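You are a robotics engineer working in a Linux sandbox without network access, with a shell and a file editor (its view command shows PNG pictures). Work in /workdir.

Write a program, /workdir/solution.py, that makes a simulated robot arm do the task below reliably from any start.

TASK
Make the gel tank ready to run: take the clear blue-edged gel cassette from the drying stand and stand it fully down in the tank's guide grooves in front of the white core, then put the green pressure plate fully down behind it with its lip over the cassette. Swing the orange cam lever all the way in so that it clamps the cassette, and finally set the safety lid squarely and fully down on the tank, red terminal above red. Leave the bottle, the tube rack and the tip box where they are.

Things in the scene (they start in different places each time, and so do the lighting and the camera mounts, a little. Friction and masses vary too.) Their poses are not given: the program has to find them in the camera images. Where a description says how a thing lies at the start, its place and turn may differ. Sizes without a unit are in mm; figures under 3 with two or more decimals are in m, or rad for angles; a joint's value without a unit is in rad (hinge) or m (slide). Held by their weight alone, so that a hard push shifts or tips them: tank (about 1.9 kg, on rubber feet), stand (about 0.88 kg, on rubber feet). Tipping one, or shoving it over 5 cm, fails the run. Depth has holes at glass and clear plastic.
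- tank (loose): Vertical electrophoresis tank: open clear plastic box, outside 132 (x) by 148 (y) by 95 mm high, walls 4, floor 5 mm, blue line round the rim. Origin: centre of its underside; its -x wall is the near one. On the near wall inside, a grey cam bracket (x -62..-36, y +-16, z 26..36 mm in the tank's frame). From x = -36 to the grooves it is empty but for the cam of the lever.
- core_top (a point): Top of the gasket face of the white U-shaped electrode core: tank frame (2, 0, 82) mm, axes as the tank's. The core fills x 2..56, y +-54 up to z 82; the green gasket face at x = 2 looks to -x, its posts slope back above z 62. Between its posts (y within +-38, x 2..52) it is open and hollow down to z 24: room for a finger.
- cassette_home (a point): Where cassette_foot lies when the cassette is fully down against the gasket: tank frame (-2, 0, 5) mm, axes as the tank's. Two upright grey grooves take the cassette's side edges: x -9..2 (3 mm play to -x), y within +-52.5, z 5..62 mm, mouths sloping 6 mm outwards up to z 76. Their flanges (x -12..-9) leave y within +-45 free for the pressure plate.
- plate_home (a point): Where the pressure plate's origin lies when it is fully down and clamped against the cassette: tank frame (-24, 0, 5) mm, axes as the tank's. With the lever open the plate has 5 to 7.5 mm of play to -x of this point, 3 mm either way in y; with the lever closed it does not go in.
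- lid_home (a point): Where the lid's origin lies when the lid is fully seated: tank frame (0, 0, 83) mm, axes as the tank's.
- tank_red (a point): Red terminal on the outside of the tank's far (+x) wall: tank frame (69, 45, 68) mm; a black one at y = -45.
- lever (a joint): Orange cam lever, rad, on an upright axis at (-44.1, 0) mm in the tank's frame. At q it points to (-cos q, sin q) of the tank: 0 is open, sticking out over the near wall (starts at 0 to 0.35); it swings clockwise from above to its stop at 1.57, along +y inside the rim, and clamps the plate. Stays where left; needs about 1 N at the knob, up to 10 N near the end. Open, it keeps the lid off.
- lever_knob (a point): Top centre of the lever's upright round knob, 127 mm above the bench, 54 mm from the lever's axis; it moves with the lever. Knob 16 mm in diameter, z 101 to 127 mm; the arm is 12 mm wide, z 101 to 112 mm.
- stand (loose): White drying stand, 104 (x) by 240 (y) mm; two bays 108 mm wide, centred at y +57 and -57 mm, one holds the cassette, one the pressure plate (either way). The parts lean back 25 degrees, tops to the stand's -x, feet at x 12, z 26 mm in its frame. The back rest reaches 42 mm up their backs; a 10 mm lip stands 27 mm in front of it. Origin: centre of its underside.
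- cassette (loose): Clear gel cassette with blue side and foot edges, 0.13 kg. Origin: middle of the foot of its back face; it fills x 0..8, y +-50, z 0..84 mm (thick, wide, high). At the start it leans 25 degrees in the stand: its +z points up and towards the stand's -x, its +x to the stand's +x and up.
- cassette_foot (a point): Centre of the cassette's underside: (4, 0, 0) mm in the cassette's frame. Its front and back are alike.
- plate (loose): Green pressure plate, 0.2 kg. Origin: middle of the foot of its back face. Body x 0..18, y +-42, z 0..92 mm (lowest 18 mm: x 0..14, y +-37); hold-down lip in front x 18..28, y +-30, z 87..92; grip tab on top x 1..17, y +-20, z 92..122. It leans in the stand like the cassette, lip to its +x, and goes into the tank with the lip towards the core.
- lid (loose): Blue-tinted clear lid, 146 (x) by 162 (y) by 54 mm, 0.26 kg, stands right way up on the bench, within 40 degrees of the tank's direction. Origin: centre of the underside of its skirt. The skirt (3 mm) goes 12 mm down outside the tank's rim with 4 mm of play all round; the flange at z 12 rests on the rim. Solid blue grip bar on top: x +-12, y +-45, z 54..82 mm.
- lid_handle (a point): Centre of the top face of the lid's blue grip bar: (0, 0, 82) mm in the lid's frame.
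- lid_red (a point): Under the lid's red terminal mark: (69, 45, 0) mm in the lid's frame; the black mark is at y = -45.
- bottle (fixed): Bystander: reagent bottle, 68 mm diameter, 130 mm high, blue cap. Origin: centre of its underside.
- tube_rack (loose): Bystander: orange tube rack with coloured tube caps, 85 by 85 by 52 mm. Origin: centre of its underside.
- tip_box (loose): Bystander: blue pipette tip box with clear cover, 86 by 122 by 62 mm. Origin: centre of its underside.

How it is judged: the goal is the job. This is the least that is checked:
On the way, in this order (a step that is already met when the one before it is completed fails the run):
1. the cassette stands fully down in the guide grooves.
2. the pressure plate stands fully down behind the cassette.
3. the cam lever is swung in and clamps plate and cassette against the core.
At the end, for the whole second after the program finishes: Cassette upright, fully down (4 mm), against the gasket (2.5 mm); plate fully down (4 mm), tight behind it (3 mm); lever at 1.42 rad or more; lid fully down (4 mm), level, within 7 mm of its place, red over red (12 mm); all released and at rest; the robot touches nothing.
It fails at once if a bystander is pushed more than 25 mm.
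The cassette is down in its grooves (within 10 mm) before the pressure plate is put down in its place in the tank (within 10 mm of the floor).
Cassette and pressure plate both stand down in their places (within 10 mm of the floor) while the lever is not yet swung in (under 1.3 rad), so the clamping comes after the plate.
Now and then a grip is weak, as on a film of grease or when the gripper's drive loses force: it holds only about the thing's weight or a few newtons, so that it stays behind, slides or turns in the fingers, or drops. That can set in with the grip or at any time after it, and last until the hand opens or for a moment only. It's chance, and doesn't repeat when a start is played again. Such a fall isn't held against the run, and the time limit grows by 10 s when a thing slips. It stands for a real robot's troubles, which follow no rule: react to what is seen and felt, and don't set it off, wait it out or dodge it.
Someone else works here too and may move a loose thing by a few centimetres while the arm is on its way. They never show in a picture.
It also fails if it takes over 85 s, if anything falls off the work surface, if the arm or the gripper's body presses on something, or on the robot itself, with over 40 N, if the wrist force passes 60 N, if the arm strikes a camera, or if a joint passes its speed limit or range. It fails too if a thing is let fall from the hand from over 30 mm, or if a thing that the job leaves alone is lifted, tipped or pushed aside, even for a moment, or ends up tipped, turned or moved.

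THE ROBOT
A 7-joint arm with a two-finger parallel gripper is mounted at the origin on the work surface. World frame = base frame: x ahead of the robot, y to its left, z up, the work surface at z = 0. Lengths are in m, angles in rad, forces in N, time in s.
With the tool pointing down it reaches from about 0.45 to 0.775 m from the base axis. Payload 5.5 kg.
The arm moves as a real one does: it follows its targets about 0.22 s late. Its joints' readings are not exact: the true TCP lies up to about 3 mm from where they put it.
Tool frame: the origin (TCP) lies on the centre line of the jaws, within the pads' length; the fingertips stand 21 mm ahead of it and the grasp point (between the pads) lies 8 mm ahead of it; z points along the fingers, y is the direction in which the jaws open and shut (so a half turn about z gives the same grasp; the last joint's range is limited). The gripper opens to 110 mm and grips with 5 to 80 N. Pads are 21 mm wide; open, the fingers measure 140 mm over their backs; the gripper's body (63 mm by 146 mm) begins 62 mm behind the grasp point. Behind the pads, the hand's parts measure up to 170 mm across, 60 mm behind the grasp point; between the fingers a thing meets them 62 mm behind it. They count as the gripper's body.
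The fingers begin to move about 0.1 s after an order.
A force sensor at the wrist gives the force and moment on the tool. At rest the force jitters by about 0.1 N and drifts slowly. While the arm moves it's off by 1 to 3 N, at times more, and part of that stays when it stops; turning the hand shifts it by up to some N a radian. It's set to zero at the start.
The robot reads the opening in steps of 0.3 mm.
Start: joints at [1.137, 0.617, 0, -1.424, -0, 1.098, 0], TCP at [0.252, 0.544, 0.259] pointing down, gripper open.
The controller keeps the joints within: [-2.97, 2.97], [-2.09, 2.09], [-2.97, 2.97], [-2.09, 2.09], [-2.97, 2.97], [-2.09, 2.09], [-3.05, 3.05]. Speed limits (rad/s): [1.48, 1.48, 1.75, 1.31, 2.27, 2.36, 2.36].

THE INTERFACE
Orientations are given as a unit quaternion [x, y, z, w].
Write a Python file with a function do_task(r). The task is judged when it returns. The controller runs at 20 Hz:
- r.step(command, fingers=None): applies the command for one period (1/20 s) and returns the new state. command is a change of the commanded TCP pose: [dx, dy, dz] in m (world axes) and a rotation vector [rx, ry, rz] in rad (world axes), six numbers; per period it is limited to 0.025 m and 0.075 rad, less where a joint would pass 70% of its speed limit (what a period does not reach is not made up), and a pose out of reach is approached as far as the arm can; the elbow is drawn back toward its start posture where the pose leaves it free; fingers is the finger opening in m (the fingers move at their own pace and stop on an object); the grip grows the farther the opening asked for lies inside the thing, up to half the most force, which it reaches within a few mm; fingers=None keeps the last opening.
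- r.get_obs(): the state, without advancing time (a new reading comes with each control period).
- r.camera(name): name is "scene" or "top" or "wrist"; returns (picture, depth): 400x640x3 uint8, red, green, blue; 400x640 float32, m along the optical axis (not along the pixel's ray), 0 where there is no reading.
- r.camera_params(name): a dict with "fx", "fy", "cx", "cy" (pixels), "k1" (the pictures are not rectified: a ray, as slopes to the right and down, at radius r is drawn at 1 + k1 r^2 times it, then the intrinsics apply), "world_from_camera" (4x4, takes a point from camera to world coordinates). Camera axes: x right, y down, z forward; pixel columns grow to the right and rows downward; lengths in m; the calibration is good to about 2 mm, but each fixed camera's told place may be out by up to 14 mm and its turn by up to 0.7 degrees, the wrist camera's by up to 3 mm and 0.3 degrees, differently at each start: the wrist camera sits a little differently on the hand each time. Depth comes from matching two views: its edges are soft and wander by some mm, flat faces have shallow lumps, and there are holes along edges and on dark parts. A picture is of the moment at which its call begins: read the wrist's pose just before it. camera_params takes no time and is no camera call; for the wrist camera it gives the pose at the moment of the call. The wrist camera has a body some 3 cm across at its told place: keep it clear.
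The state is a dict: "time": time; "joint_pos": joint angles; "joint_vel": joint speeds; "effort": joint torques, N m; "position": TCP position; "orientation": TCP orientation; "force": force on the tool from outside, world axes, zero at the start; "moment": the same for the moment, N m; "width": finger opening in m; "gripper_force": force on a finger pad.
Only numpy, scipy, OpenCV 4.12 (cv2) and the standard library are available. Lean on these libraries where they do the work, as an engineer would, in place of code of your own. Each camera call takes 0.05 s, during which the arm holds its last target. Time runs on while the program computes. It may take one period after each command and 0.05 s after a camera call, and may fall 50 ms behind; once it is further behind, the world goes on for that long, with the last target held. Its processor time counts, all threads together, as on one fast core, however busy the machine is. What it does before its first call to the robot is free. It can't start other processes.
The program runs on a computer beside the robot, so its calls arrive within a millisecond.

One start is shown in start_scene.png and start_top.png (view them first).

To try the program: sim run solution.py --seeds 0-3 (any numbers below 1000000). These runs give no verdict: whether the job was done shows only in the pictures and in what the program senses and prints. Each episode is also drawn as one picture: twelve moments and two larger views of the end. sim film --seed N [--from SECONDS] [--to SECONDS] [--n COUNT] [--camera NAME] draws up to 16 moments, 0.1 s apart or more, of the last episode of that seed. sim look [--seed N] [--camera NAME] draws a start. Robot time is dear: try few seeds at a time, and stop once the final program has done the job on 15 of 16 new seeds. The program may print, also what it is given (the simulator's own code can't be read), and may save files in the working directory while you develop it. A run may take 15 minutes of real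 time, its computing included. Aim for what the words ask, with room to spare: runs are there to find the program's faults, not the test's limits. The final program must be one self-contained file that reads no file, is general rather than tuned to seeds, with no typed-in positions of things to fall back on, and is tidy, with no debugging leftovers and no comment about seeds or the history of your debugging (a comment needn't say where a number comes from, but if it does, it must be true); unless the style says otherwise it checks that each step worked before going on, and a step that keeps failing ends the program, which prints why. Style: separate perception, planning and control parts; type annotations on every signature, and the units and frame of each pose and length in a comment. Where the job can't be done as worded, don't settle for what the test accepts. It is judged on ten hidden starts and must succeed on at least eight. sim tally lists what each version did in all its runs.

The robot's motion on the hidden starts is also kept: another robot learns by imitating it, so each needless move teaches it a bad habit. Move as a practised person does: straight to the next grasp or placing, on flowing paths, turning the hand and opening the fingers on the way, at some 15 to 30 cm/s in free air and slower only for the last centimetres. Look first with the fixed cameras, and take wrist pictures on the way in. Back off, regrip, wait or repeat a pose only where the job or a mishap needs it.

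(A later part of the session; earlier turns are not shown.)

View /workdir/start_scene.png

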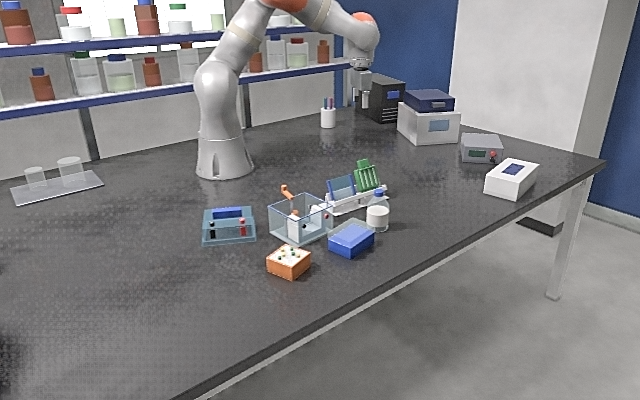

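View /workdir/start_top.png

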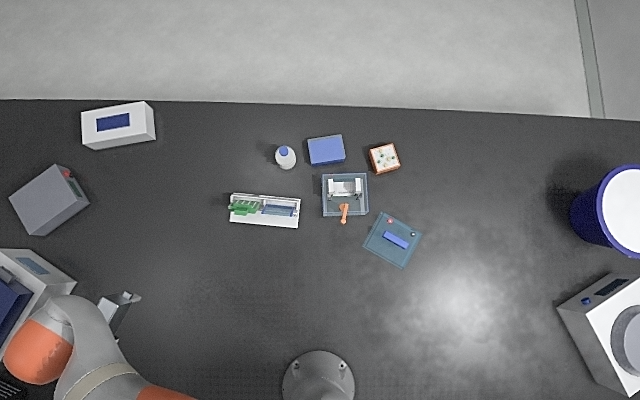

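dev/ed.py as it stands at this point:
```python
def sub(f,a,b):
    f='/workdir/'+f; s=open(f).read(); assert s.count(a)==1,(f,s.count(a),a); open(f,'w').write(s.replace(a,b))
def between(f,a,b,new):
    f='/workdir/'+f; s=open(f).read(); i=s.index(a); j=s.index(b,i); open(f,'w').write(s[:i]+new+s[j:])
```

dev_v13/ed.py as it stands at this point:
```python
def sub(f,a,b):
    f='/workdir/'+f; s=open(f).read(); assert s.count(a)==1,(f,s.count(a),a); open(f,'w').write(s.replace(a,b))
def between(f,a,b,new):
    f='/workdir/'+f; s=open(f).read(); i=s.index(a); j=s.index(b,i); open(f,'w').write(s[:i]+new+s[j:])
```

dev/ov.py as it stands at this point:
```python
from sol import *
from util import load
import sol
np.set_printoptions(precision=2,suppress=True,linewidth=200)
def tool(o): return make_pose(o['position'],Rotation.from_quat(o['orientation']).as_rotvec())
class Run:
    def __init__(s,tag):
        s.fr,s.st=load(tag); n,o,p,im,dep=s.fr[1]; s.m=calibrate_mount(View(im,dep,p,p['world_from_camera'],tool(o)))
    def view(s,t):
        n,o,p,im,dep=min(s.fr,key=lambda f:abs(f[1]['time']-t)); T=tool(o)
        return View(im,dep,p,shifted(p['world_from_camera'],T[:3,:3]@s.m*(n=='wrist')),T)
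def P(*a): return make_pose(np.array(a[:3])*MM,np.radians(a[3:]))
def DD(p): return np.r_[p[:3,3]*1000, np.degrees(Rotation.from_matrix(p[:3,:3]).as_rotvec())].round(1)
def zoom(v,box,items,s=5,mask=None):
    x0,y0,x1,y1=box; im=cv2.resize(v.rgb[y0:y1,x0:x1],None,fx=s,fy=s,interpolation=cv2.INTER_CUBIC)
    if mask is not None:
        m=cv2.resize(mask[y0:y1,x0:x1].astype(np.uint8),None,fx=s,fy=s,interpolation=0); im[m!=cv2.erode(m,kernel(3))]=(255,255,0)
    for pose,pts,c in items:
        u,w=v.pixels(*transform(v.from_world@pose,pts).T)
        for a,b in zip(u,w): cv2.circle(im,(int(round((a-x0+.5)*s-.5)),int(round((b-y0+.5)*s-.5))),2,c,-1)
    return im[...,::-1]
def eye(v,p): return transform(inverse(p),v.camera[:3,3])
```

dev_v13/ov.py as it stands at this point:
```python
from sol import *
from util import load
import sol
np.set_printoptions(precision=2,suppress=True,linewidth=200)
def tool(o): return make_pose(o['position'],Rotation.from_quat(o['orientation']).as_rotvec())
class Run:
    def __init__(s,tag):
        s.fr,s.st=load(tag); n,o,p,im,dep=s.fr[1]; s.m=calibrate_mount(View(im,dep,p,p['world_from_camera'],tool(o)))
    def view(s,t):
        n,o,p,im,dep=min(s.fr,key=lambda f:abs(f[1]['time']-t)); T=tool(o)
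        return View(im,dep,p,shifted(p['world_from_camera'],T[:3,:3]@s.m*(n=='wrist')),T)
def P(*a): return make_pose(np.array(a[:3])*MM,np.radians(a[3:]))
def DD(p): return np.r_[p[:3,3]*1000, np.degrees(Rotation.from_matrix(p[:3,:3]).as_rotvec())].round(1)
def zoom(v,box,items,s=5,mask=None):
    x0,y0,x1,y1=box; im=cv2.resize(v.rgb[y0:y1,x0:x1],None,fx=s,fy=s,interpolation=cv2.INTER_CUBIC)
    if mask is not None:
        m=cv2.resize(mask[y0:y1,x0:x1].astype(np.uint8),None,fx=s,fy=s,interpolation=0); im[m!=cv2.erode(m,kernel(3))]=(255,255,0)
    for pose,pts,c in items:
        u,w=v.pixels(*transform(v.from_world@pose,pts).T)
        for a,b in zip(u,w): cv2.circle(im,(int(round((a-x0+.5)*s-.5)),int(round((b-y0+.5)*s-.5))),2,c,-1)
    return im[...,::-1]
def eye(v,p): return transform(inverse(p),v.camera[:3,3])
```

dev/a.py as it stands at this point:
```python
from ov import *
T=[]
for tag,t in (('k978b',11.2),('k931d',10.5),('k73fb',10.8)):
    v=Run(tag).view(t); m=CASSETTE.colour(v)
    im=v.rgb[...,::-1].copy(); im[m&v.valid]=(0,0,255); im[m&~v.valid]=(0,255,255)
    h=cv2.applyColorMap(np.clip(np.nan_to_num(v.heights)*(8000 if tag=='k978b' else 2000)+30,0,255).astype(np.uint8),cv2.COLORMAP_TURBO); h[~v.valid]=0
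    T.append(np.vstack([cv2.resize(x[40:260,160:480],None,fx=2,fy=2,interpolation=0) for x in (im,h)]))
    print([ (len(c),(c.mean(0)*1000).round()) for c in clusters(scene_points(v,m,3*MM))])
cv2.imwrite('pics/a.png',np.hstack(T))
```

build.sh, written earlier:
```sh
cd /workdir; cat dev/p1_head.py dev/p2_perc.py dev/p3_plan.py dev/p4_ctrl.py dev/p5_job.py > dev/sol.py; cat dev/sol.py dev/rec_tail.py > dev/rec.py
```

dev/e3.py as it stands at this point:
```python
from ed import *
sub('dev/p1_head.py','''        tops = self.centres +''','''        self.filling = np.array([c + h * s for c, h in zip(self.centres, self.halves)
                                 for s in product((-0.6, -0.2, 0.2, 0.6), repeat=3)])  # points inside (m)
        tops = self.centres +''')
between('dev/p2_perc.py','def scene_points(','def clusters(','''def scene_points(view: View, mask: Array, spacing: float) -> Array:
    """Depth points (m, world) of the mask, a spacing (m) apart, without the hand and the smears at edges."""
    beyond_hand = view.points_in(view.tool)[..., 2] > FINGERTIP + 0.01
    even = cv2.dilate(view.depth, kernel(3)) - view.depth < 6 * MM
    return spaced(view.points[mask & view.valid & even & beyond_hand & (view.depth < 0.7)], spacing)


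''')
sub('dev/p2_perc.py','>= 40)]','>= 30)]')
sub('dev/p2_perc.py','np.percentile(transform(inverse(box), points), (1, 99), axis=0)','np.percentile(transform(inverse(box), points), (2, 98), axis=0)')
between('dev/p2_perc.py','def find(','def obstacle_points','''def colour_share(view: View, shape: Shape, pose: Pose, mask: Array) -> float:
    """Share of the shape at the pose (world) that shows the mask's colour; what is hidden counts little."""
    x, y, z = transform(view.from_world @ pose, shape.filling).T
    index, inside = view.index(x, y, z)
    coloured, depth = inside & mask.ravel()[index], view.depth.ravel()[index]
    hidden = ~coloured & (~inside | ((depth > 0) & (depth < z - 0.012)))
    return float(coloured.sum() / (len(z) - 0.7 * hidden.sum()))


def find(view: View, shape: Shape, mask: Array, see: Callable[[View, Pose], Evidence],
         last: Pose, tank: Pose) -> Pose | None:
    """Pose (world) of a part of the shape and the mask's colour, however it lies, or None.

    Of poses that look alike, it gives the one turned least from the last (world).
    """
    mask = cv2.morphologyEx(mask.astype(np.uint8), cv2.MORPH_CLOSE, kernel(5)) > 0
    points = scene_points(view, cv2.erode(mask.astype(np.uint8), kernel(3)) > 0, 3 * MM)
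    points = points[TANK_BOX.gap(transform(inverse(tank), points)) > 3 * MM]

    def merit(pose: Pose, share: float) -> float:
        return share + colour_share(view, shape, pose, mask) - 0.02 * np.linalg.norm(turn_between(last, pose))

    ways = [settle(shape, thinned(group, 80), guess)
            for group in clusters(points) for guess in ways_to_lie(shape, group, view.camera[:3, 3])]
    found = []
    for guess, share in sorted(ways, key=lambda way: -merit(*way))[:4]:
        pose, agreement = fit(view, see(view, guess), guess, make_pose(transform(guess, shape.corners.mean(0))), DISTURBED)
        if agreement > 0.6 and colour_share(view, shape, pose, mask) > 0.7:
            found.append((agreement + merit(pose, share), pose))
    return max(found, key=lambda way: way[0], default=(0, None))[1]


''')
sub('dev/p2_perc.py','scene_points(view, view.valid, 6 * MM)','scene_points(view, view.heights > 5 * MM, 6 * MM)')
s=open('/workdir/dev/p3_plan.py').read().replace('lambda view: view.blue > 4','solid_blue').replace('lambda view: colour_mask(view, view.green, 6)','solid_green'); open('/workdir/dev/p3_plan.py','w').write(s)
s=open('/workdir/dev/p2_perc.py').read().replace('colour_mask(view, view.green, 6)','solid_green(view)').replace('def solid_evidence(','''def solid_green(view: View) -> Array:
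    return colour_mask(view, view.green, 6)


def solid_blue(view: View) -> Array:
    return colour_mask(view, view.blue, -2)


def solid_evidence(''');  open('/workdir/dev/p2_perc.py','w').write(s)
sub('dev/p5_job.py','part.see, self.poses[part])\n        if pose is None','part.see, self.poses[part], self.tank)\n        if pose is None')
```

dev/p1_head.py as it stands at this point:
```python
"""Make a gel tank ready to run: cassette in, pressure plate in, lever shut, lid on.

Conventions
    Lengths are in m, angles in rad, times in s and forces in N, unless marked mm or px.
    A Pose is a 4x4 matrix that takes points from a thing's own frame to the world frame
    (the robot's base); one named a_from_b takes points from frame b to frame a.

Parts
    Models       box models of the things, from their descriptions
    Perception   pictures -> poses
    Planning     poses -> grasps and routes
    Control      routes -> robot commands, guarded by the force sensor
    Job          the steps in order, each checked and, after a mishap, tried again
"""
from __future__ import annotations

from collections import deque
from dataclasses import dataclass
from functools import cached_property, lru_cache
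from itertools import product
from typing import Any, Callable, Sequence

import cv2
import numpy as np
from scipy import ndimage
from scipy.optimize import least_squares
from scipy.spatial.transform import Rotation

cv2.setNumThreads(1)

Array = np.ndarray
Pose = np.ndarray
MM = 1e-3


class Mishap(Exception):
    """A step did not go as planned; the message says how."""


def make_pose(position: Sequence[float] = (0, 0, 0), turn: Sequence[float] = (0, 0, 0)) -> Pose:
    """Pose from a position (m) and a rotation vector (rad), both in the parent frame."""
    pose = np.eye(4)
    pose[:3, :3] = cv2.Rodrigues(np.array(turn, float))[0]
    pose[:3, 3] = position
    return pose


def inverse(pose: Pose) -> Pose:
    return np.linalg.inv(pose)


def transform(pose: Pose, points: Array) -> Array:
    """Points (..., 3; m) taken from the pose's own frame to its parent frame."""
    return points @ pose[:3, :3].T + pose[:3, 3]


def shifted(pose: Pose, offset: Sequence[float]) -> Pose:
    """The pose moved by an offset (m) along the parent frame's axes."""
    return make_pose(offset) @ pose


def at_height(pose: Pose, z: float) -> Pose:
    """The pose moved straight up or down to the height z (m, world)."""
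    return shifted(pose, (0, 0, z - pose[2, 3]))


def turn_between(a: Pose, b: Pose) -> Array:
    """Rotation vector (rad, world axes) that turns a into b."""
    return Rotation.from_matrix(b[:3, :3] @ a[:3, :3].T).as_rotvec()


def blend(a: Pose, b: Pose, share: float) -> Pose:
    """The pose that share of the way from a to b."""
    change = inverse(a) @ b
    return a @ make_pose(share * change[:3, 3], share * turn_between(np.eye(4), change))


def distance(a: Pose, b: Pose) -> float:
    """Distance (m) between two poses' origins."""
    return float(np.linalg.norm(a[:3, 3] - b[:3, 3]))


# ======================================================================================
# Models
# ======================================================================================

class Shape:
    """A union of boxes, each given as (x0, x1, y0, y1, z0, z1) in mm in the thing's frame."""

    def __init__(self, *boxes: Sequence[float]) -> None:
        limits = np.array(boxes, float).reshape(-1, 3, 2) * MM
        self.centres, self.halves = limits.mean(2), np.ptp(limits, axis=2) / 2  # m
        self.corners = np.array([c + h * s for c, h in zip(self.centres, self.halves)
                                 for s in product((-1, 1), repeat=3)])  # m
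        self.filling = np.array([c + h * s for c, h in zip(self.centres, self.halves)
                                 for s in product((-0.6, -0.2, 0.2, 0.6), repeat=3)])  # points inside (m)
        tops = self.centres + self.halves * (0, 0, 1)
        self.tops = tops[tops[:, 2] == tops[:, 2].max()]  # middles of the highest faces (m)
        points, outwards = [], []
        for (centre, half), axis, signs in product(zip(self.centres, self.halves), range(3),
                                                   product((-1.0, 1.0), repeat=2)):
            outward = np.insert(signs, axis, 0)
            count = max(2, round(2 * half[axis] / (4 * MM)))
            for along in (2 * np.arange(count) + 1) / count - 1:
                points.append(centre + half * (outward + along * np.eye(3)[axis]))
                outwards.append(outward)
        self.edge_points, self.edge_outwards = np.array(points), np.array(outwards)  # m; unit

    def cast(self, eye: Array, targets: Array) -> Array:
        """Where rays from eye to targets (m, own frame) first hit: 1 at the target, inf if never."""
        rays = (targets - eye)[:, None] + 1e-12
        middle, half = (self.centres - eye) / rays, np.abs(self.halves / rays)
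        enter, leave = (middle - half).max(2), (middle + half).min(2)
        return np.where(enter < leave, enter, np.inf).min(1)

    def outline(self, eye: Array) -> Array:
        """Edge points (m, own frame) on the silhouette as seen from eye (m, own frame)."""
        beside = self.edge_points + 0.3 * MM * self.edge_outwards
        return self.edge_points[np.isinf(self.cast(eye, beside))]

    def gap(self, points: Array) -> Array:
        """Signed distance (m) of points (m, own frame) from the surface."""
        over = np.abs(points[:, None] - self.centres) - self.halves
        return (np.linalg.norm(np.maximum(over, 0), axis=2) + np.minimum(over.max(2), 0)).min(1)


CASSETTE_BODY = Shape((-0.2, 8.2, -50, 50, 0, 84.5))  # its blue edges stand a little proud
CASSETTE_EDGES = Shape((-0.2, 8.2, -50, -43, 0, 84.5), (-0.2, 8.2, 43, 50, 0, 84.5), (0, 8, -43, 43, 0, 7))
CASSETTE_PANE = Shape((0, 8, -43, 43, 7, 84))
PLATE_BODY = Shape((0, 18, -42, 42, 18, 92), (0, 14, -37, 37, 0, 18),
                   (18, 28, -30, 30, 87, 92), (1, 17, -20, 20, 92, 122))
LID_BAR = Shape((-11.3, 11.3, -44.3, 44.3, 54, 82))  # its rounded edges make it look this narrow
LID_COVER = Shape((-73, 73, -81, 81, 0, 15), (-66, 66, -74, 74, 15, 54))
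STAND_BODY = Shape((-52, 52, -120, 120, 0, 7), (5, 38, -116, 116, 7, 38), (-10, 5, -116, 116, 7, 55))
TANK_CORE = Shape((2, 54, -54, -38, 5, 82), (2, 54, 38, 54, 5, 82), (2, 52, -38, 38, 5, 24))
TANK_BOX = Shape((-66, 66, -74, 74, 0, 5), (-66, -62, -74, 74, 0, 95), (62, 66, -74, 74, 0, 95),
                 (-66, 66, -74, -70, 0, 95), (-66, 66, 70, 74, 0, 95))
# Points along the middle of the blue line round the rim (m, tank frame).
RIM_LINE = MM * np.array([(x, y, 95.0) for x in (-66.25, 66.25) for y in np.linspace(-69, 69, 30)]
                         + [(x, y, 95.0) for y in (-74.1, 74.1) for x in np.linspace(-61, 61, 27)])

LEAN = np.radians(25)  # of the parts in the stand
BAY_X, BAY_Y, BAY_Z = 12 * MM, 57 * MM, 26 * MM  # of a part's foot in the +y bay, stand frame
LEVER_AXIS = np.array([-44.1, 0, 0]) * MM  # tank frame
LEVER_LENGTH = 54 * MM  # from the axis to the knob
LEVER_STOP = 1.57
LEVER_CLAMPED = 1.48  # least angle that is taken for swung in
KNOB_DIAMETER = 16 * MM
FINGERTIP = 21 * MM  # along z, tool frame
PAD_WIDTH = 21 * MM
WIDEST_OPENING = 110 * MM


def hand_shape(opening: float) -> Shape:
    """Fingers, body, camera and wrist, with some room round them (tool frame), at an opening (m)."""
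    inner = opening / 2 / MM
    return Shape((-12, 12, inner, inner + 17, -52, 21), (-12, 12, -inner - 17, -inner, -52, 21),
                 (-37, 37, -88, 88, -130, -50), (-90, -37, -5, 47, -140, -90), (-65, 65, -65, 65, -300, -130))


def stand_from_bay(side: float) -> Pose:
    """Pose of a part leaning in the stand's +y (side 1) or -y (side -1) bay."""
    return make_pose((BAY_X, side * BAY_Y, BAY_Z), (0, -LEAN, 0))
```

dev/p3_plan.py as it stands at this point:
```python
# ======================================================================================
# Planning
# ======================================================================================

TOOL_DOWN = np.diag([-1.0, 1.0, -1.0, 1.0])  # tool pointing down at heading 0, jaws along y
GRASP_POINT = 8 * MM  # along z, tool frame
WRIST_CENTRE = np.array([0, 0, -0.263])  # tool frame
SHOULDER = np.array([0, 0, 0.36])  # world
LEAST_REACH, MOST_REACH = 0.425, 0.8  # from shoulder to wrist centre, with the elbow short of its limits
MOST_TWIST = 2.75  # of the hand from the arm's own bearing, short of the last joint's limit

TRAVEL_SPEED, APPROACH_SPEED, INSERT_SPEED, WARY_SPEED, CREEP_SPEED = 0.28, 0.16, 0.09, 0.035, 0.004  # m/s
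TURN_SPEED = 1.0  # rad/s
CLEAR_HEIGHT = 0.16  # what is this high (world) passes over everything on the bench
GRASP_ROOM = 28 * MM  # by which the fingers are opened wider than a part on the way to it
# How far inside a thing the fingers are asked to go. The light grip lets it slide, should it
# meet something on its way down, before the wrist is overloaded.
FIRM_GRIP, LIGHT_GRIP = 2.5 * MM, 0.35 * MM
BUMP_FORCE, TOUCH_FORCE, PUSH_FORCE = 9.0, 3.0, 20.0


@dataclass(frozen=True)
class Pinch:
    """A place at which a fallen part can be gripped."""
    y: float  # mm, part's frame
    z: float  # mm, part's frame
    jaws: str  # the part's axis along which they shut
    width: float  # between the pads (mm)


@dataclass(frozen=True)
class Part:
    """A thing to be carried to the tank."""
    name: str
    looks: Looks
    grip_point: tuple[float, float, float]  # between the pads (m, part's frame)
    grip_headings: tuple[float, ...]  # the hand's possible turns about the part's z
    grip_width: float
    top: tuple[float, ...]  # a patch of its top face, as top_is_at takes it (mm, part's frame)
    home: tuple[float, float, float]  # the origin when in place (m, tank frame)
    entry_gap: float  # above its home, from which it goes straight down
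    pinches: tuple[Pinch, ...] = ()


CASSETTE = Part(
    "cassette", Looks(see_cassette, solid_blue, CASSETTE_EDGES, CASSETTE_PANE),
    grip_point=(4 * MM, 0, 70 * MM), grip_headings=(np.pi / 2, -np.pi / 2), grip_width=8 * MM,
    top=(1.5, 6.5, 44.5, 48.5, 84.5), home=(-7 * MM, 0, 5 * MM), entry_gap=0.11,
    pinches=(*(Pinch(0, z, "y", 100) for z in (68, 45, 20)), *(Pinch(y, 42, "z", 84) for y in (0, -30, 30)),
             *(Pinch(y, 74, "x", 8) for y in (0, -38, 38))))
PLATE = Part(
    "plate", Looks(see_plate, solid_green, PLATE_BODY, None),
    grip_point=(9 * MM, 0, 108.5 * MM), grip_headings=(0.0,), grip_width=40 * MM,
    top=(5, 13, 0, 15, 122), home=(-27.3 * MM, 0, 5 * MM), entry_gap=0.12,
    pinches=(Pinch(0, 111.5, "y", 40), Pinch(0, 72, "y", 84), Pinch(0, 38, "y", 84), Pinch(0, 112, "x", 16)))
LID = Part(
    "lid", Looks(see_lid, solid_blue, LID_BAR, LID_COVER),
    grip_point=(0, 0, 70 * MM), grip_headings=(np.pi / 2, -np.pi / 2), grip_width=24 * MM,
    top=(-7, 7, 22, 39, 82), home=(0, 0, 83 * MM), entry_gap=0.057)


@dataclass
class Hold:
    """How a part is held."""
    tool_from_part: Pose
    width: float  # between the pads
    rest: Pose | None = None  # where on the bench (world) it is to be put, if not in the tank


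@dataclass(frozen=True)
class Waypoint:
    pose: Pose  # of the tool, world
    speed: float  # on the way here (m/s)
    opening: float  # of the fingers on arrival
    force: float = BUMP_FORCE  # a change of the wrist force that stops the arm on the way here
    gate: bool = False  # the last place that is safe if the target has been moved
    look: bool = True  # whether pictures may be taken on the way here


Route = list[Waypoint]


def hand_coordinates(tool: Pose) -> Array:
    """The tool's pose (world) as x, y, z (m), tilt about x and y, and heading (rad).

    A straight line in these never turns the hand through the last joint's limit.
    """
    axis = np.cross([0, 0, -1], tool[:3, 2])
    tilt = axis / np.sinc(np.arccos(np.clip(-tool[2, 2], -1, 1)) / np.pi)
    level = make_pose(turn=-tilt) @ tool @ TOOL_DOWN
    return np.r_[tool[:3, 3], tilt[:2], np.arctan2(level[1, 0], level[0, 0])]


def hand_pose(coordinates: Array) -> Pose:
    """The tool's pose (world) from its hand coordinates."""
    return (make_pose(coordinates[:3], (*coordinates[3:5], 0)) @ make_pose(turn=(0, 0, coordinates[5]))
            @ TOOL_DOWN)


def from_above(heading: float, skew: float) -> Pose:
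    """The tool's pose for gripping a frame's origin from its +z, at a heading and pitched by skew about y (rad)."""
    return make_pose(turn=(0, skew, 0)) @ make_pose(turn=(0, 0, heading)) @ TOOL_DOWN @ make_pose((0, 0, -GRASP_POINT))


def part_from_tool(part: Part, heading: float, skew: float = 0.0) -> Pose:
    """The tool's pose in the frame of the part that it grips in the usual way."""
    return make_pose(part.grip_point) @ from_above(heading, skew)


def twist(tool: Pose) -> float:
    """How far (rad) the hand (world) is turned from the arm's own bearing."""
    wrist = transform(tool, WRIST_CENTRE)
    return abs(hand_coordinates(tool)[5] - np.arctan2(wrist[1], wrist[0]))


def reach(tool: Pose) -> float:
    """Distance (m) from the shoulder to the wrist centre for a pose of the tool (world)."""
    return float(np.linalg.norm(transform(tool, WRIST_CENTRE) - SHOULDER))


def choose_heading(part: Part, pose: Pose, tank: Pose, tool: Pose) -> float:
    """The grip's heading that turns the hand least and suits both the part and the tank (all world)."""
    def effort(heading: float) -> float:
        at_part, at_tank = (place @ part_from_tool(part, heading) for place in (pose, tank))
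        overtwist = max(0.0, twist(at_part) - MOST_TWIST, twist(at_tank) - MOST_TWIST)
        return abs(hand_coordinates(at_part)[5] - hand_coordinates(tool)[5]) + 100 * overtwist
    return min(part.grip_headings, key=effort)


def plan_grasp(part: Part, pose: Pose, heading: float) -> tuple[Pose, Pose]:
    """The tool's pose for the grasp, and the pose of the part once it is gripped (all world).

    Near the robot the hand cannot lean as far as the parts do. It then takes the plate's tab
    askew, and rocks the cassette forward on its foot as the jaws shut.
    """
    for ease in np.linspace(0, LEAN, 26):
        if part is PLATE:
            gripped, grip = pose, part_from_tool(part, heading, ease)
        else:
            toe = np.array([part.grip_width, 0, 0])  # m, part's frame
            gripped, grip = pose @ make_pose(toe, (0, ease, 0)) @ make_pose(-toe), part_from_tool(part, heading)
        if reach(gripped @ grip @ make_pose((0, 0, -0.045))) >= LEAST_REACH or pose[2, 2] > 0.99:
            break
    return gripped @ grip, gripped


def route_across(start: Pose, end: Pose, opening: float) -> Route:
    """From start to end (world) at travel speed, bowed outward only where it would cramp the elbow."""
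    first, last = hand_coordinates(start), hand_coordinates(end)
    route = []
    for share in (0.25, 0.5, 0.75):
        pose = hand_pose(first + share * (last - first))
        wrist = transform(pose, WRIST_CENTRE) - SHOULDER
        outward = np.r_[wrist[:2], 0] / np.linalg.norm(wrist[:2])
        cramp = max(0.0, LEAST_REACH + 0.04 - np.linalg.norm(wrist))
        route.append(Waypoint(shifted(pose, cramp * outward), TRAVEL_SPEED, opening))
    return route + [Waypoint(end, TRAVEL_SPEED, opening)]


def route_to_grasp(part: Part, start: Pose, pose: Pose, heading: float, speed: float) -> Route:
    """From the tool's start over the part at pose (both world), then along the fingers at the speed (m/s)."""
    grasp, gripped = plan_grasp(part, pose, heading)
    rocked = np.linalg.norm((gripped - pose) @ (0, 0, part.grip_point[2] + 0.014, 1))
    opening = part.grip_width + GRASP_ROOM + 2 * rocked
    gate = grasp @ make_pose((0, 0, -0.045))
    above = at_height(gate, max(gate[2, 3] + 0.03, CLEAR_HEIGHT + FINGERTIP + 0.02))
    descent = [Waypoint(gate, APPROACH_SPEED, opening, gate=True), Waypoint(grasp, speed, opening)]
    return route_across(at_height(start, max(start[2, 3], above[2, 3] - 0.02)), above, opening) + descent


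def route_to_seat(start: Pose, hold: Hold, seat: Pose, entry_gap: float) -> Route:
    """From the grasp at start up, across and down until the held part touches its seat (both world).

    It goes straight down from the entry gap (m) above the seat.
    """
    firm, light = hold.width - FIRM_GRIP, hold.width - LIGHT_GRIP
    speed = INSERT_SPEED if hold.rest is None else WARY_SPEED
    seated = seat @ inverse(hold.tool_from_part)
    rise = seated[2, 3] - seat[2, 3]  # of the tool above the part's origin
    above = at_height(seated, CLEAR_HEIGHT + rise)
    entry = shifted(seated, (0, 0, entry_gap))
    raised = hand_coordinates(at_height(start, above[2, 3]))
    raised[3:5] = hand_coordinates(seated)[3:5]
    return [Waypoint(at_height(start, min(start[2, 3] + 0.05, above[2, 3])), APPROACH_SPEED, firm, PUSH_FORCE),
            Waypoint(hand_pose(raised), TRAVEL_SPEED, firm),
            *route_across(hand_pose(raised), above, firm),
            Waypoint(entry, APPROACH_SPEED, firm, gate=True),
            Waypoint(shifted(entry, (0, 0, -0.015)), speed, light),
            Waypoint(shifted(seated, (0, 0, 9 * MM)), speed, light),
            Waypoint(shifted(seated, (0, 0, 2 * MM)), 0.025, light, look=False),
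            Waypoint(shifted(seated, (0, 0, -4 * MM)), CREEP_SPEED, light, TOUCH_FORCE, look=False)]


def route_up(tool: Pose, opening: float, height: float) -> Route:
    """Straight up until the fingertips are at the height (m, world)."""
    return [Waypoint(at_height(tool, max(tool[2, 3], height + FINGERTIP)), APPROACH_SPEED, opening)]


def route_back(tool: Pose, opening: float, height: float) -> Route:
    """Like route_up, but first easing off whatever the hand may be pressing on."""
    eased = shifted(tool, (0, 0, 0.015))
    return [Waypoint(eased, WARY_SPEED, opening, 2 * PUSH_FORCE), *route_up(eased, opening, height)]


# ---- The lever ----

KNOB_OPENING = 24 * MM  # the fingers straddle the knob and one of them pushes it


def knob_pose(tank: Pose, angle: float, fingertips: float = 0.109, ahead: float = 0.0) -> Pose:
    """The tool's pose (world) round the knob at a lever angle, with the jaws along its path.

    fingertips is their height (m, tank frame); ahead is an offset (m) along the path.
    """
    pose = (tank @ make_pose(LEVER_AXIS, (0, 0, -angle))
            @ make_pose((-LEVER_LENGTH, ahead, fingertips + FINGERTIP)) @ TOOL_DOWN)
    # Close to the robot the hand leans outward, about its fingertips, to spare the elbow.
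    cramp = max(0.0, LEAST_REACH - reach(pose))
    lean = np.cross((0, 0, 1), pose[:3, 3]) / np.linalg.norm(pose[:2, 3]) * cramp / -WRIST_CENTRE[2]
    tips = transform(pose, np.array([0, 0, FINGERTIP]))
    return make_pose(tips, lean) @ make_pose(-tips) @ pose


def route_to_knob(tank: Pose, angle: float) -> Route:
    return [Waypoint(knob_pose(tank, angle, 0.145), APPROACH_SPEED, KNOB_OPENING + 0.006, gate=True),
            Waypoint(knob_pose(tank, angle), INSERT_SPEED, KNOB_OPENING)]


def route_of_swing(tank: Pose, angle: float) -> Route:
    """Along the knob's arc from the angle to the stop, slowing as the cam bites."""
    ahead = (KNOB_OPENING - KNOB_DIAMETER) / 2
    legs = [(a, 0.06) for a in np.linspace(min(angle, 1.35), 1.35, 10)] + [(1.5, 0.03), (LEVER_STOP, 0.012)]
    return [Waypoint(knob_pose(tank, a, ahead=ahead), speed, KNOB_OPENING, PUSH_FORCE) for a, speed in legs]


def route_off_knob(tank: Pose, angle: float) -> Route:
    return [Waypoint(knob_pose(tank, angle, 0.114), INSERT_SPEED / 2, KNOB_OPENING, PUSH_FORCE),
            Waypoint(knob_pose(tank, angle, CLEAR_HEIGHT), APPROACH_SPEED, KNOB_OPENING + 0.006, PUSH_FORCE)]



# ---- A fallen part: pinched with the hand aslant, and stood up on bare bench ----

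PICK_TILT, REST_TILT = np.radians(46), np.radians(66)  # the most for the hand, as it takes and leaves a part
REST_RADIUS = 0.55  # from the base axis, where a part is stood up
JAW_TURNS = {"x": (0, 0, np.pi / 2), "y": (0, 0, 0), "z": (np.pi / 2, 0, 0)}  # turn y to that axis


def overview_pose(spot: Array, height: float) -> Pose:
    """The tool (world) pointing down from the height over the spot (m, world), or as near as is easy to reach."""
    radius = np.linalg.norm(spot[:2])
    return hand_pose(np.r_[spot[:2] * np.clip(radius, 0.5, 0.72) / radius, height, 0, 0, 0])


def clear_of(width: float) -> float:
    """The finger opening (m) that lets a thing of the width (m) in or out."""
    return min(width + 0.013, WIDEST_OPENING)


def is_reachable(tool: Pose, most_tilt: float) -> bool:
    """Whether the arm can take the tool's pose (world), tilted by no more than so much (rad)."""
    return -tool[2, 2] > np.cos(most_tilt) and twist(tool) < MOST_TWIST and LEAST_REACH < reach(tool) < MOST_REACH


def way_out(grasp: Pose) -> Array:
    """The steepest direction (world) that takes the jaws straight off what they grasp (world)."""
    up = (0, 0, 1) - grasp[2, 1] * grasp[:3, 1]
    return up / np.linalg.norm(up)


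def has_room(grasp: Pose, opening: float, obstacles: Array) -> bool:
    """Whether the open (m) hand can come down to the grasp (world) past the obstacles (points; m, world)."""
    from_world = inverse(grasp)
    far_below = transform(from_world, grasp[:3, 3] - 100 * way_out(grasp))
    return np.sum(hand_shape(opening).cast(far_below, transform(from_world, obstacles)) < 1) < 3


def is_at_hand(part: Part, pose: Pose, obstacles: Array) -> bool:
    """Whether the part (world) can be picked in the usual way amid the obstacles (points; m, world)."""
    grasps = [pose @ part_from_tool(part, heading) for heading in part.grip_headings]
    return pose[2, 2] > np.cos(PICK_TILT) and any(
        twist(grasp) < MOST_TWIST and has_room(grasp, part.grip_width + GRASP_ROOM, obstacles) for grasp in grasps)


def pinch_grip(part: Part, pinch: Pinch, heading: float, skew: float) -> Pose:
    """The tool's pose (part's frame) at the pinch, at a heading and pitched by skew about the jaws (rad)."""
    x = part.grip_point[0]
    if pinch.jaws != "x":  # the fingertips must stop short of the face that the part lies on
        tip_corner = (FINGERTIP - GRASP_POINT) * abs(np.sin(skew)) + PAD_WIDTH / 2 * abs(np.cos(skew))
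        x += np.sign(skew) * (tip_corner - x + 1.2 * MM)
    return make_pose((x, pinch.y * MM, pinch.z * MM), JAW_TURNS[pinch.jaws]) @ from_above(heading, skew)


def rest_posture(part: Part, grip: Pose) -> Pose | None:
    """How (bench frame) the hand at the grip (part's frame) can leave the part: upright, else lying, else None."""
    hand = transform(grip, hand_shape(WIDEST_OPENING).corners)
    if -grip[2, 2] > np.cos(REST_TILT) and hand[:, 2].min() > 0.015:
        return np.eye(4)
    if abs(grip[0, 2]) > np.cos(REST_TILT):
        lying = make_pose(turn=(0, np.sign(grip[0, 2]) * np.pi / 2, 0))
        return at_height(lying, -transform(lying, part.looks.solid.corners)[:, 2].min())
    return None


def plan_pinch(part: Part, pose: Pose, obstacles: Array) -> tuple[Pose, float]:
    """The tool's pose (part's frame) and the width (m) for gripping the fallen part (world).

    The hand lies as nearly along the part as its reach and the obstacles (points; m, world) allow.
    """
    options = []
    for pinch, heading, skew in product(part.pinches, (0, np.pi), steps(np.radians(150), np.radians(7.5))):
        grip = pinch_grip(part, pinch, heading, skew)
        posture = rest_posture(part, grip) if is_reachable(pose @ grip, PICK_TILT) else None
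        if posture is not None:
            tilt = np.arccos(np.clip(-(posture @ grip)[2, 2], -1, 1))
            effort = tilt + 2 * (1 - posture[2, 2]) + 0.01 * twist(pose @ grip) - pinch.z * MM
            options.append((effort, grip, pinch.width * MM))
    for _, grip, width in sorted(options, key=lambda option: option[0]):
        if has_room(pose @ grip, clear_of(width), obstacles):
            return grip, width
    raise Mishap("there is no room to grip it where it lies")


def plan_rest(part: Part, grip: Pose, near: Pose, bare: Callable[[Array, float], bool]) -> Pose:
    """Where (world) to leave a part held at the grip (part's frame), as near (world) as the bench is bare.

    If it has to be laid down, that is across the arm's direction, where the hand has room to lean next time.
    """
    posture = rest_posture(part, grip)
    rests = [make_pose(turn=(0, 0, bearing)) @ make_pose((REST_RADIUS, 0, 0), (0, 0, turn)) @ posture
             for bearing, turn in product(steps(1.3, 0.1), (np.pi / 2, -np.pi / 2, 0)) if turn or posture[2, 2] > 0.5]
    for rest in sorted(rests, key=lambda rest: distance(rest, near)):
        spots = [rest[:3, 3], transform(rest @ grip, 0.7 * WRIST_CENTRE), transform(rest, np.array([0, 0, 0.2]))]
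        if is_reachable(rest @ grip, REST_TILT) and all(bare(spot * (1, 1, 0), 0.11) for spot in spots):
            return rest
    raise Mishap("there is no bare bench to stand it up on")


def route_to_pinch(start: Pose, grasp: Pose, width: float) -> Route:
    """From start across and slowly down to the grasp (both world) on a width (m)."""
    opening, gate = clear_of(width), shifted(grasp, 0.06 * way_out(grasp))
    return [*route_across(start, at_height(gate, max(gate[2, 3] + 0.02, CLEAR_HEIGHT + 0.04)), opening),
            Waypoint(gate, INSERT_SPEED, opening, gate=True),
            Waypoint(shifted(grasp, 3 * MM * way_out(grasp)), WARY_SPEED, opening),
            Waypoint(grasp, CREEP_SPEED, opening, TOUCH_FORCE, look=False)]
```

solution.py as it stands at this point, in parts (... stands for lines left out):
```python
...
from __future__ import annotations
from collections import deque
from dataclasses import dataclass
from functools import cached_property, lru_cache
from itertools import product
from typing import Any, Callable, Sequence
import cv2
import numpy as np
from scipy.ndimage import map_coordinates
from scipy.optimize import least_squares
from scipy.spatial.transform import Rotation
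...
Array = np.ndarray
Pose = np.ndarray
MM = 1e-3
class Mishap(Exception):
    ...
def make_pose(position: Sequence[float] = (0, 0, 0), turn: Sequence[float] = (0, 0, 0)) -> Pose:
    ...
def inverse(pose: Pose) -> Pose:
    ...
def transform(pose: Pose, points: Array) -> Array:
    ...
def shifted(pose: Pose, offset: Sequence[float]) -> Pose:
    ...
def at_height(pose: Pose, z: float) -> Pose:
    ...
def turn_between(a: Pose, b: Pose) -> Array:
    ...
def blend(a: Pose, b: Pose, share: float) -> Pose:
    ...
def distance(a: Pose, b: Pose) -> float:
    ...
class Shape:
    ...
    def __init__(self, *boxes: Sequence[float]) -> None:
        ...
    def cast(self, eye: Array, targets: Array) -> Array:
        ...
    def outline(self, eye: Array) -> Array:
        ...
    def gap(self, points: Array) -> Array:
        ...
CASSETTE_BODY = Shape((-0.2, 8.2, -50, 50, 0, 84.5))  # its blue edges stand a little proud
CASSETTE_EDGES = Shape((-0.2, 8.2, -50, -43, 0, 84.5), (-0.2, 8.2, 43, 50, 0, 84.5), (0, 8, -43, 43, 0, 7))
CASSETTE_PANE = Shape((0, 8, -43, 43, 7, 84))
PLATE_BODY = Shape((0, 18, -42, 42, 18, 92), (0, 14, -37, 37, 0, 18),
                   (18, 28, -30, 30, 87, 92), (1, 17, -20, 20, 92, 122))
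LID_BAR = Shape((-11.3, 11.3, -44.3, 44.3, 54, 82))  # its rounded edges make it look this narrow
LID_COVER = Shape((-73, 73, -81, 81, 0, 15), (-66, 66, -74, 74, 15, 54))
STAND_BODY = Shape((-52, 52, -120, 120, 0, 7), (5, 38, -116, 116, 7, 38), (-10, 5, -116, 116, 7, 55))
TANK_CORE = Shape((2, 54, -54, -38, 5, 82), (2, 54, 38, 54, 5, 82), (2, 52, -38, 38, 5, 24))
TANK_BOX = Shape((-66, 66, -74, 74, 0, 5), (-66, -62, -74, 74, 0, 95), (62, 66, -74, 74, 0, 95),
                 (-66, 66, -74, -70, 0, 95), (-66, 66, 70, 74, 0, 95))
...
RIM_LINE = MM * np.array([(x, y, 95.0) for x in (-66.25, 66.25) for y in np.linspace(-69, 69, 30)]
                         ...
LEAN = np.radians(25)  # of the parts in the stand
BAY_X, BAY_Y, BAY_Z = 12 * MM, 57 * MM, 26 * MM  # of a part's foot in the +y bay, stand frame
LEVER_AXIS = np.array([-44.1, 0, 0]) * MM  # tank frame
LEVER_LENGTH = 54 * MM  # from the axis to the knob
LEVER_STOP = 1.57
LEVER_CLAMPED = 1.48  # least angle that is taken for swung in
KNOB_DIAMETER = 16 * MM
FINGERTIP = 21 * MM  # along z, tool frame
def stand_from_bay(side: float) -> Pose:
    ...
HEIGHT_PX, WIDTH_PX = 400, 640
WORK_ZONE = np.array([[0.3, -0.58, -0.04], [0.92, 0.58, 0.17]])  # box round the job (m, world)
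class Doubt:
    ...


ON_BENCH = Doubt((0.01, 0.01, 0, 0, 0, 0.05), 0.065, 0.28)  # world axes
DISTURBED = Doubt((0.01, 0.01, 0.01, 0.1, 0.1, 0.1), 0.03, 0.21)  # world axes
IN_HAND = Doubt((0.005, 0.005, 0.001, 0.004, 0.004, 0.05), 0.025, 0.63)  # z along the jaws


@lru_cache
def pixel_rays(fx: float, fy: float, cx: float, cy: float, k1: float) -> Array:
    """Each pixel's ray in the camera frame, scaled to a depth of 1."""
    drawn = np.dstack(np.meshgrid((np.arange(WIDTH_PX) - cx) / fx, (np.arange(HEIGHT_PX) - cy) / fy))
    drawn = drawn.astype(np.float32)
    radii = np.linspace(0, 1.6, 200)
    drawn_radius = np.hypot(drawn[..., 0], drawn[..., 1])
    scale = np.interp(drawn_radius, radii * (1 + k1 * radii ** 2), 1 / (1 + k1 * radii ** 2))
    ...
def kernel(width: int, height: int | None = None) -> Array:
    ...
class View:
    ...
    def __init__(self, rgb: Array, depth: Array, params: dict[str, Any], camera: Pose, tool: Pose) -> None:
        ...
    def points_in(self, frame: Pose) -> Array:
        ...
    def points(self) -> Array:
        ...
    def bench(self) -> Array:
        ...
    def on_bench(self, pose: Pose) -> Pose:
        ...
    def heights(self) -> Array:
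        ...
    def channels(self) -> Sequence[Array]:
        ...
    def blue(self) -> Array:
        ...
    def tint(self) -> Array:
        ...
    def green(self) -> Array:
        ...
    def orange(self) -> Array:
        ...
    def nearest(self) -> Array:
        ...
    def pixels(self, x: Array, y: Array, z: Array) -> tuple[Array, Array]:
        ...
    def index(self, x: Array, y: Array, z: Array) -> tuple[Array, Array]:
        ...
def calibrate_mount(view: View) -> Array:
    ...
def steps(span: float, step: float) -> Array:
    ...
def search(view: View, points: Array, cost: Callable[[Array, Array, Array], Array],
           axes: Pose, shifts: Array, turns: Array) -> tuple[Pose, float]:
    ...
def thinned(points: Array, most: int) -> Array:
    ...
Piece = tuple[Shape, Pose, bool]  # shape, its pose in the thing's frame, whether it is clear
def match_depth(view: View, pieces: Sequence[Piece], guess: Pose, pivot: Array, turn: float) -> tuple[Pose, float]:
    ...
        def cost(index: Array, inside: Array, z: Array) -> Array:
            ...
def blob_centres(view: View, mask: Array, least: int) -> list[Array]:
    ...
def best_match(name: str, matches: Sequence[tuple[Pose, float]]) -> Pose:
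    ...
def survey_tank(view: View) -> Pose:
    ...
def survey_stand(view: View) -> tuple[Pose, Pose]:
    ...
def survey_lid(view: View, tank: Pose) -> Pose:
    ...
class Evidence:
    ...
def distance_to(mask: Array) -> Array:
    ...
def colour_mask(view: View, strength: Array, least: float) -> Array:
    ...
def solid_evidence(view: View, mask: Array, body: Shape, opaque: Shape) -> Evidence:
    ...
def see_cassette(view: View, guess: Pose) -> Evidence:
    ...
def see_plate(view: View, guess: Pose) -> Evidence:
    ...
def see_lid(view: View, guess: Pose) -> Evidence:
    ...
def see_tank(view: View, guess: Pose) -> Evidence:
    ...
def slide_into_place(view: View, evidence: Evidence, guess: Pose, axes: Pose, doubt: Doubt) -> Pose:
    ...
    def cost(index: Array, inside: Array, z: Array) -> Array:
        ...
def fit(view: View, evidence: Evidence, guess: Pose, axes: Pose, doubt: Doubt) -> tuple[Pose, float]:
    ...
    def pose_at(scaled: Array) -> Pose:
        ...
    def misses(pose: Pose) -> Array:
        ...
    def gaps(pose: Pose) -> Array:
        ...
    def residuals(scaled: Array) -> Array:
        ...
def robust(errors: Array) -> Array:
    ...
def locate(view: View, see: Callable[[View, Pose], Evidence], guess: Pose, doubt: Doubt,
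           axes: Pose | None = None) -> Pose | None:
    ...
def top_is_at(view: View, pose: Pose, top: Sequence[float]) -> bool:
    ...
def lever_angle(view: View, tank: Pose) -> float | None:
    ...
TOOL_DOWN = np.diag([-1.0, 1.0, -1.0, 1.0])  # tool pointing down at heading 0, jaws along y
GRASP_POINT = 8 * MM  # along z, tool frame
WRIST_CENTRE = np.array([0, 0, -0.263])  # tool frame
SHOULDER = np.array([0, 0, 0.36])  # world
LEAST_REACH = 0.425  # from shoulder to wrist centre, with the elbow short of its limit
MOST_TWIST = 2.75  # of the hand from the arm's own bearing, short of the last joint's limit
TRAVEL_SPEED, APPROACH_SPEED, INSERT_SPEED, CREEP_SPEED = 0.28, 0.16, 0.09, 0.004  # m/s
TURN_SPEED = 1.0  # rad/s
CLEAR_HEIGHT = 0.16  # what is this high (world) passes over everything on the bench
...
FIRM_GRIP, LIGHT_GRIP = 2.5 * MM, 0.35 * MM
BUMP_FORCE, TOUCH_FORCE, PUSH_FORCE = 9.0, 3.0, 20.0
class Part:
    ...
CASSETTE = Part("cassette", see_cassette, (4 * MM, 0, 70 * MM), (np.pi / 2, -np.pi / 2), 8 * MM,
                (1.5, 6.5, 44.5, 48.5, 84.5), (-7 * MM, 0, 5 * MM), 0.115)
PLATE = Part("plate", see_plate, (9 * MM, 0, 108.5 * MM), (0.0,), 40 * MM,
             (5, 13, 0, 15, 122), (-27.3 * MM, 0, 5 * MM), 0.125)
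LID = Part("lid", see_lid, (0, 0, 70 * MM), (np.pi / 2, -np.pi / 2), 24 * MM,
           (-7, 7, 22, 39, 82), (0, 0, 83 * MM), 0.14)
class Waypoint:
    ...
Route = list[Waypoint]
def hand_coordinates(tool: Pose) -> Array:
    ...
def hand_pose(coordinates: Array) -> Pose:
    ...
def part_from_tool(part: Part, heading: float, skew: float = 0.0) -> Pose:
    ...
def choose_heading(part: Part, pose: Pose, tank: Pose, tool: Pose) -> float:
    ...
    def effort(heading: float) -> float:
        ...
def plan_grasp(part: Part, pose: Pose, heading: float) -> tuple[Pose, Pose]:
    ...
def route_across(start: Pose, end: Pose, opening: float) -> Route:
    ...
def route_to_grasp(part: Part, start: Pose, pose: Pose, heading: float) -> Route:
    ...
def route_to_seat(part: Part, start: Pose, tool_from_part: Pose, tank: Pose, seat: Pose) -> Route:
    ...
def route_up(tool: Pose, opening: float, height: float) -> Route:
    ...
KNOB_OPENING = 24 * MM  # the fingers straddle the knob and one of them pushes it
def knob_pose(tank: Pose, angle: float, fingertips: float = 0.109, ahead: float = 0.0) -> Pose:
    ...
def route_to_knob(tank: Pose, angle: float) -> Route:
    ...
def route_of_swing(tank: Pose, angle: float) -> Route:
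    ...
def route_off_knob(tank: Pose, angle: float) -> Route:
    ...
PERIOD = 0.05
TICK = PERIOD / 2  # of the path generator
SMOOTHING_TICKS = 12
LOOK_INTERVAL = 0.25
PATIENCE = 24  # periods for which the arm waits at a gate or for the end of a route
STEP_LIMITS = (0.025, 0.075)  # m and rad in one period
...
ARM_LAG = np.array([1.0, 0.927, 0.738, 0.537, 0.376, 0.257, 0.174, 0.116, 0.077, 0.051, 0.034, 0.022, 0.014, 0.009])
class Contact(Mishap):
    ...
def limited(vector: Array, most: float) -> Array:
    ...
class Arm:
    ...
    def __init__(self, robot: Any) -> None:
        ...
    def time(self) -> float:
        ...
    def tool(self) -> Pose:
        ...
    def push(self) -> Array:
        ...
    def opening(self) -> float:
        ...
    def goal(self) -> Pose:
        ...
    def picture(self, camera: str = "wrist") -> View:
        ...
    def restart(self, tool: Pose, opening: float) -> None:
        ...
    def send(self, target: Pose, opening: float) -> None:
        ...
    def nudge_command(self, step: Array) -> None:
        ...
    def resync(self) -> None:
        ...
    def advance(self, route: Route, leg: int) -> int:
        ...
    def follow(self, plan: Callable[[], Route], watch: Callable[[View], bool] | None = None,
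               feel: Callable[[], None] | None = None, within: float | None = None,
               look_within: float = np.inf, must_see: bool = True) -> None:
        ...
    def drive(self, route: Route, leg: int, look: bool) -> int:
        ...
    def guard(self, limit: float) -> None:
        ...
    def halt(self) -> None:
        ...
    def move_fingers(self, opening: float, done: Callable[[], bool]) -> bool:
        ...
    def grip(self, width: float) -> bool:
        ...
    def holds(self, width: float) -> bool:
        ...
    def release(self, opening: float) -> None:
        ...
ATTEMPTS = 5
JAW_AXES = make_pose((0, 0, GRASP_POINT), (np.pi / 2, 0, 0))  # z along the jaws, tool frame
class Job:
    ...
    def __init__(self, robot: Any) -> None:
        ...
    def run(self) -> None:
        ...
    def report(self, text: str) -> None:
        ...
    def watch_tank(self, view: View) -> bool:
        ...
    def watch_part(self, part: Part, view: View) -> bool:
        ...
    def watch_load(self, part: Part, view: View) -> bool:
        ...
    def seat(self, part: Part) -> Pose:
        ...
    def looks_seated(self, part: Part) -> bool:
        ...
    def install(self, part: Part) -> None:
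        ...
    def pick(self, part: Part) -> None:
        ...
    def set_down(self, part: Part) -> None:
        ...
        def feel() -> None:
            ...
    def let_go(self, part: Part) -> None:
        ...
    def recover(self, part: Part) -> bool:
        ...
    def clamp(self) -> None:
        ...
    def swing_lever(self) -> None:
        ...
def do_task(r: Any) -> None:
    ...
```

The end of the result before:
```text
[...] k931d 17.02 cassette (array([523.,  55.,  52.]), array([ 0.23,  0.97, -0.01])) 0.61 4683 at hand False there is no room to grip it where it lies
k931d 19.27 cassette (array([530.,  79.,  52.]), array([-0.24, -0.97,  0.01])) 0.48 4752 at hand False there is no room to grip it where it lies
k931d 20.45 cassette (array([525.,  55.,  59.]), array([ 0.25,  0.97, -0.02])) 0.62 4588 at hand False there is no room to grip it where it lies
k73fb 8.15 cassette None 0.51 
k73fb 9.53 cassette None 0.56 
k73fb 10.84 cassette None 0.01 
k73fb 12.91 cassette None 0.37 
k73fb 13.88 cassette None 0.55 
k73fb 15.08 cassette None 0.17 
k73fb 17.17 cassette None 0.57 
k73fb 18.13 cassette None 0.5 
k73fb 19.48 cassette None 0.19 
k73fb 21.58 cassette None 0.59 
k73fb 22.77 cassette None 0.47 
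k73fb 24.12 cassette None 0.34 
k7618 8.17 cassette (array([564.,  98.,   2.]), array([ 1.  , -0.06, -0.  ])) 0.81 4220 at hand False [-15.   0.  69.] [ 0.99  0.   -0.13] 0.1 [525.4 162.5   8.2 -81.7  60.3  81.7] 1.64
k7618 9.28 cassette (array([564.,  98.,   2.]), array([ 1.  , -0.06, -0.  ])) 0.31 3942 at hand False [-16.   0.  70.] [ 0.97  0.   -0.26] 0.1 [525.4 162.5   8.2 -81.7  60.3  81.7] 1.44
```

```bash
cd /workdir/dev && cat > e5.py <<'E'
from ed import *
sub('dev/p1_head.py','def hand_shape(','@lru_cache\ndef hand_shape(')
sub('dev/p3_plan.py','''             *(Pinch(y, 74, "x", 8) for y in (0, -38, 38))))''','''             Pinch(0, 74, "x", 8), *(Pinch(y, z, "x", 8) for y, z in product((-40, 40), (74, 45)))))''')
E
python3 e5.py; sh build.sh; cd ..; cat > dev/a.py <<'E'
from ov import *
import time
r=Run('k978b'); top=r.view(0); tank=survey_tank(top); lid=survey_lid(top,tank)
for t in (11.2,18.0):
    v=r.view(t); p=find(v,CASSETTE.looks,tank,tank); ob=obstacle_points(v,CASSETTE.looks,p,tank,lid); print(DD(p),p[:3,:3])
    for h in (0,np.pi):
      for s in (-52.5,52.5):
        g=p@pinch_grip(CASSETTE,CASSETTE.pinches[0],h,np.radians(s))
        if g[2,2]>0: continue
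        fw=inverse(g); hit=hand_shape(.11).cast(transform(fw,g[:3,3]-100*way_out(g)),transform(fw,ob))<1
        print(h,s,is_reachable(g,PICK_TILT),twist(g),reach(g),hit.sum(),(transform(inverse(p),ob[hit])*1000).round()[:12],(ob[hit,2]*1000).round()[:12],v.bench@(.58,-.25,1))
    t0=time.time(); 
    try: plan_pinch(CASSETTE,p,ob)
    except Mishap: pass
    print(time.time()-t0)
E
python3 dev/a.py
```

```text
[ 582.2 -276.    10.8  -76.2   69.9   73.2] [[-0.02 -0.99 -0.11]
 [-0.07 -0.11  0.99]
 [-1.    0.03 -0.06]]
0 -52.5 True 1.7455994204447904 0.5782722888885636 17 [[-173.   54.  164.]
 [-176.    7.   89.]
 [-179.   34.   90.]
 [-180.   15.   86.]
 [-181.    4.   92.]
 [-182.    3.   95.]
 [-186.   33.   89.]
 [-185.   20.   85.]
 [-185.   11.   84.]
 [-185.    4.   87.]
 [-187.    2.   87.]
 [-190.    0.   93.]] [174. 181. 184. 185. 185. 186. 192. 191. 190. 190. 192. 195.] -0.003597018771611416
3.141592653589793 -52.5 True 1.395993233145003 0.5782722888885636 17 [[-173.   54.  164.]
 [-176.    7.   89.]
 [-179.   34.   90.]
 [-180.   15.   86.]
 [-181.    4.   92.]
 [-182.    3.   95.]
 [-186.   33.   89.]
 [-185.   20.   85.]
 [-185.   11.   84.]
 [-185.    4.   87.]
 [-187.    2.   87.]
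 [-190.    0.   93.]] [174. 181. 184. 185. 185. 186. 192. 191. 190. 190. 192. 195.] -0.003597018771611416
0.3450632095336914
[ 580.6 -276.4   11.   -76.7   69.7   72.3] [[-0.01 -0.99 -0.11]
 [-0.07 -0.11  0.99]
 [-1.    0.01 -0.07]]
0 -52.5 True 1.7365291500461966 0.5750632654693332 31 [[-140.   49.  127.]
 [-172.  -26.  119.]
 [-176.  -26.  126.]
 [-175.   -9.  108.]
 [-178.  -13.  106.]
 [-176.  -24.  106.]
 [-177.  -28.  119.]
 [-181.  -17.  105.]
 [-184.  -26.  103.]
 [-187.  -28.  125.]
 [-189.  -19.  102.]
 [-191.  -21.  101.]] [142. 173. 177. 178. 181. 178. 179. 183. 187. 189. 192. 194.] -0.0034197053810615247
3.141592653589793 -52.5 True 1.4050635035435968 0.5750632654693332 31 [[-140.   49.  127.]
 [-172.  -26.  119.]
 [-176.  -26.  126.]
 [-175.   -9.  108.]
 [-178.  -13.  106.]
 [-176.  -24.  106.]
 [-177.  -28.  119.]
 [-181.  -17.  105.]
 [-184.  -26.  103.]
 [-187.  -28.  125.]
 [-189.  -19.  102.]
 [-191.  -21.  101.]] [142. 173. 177. 178. 181. 178. 179. 183. 187. 189. 192. 194.] -0.0034197053810615247
0.5183980464935303
```

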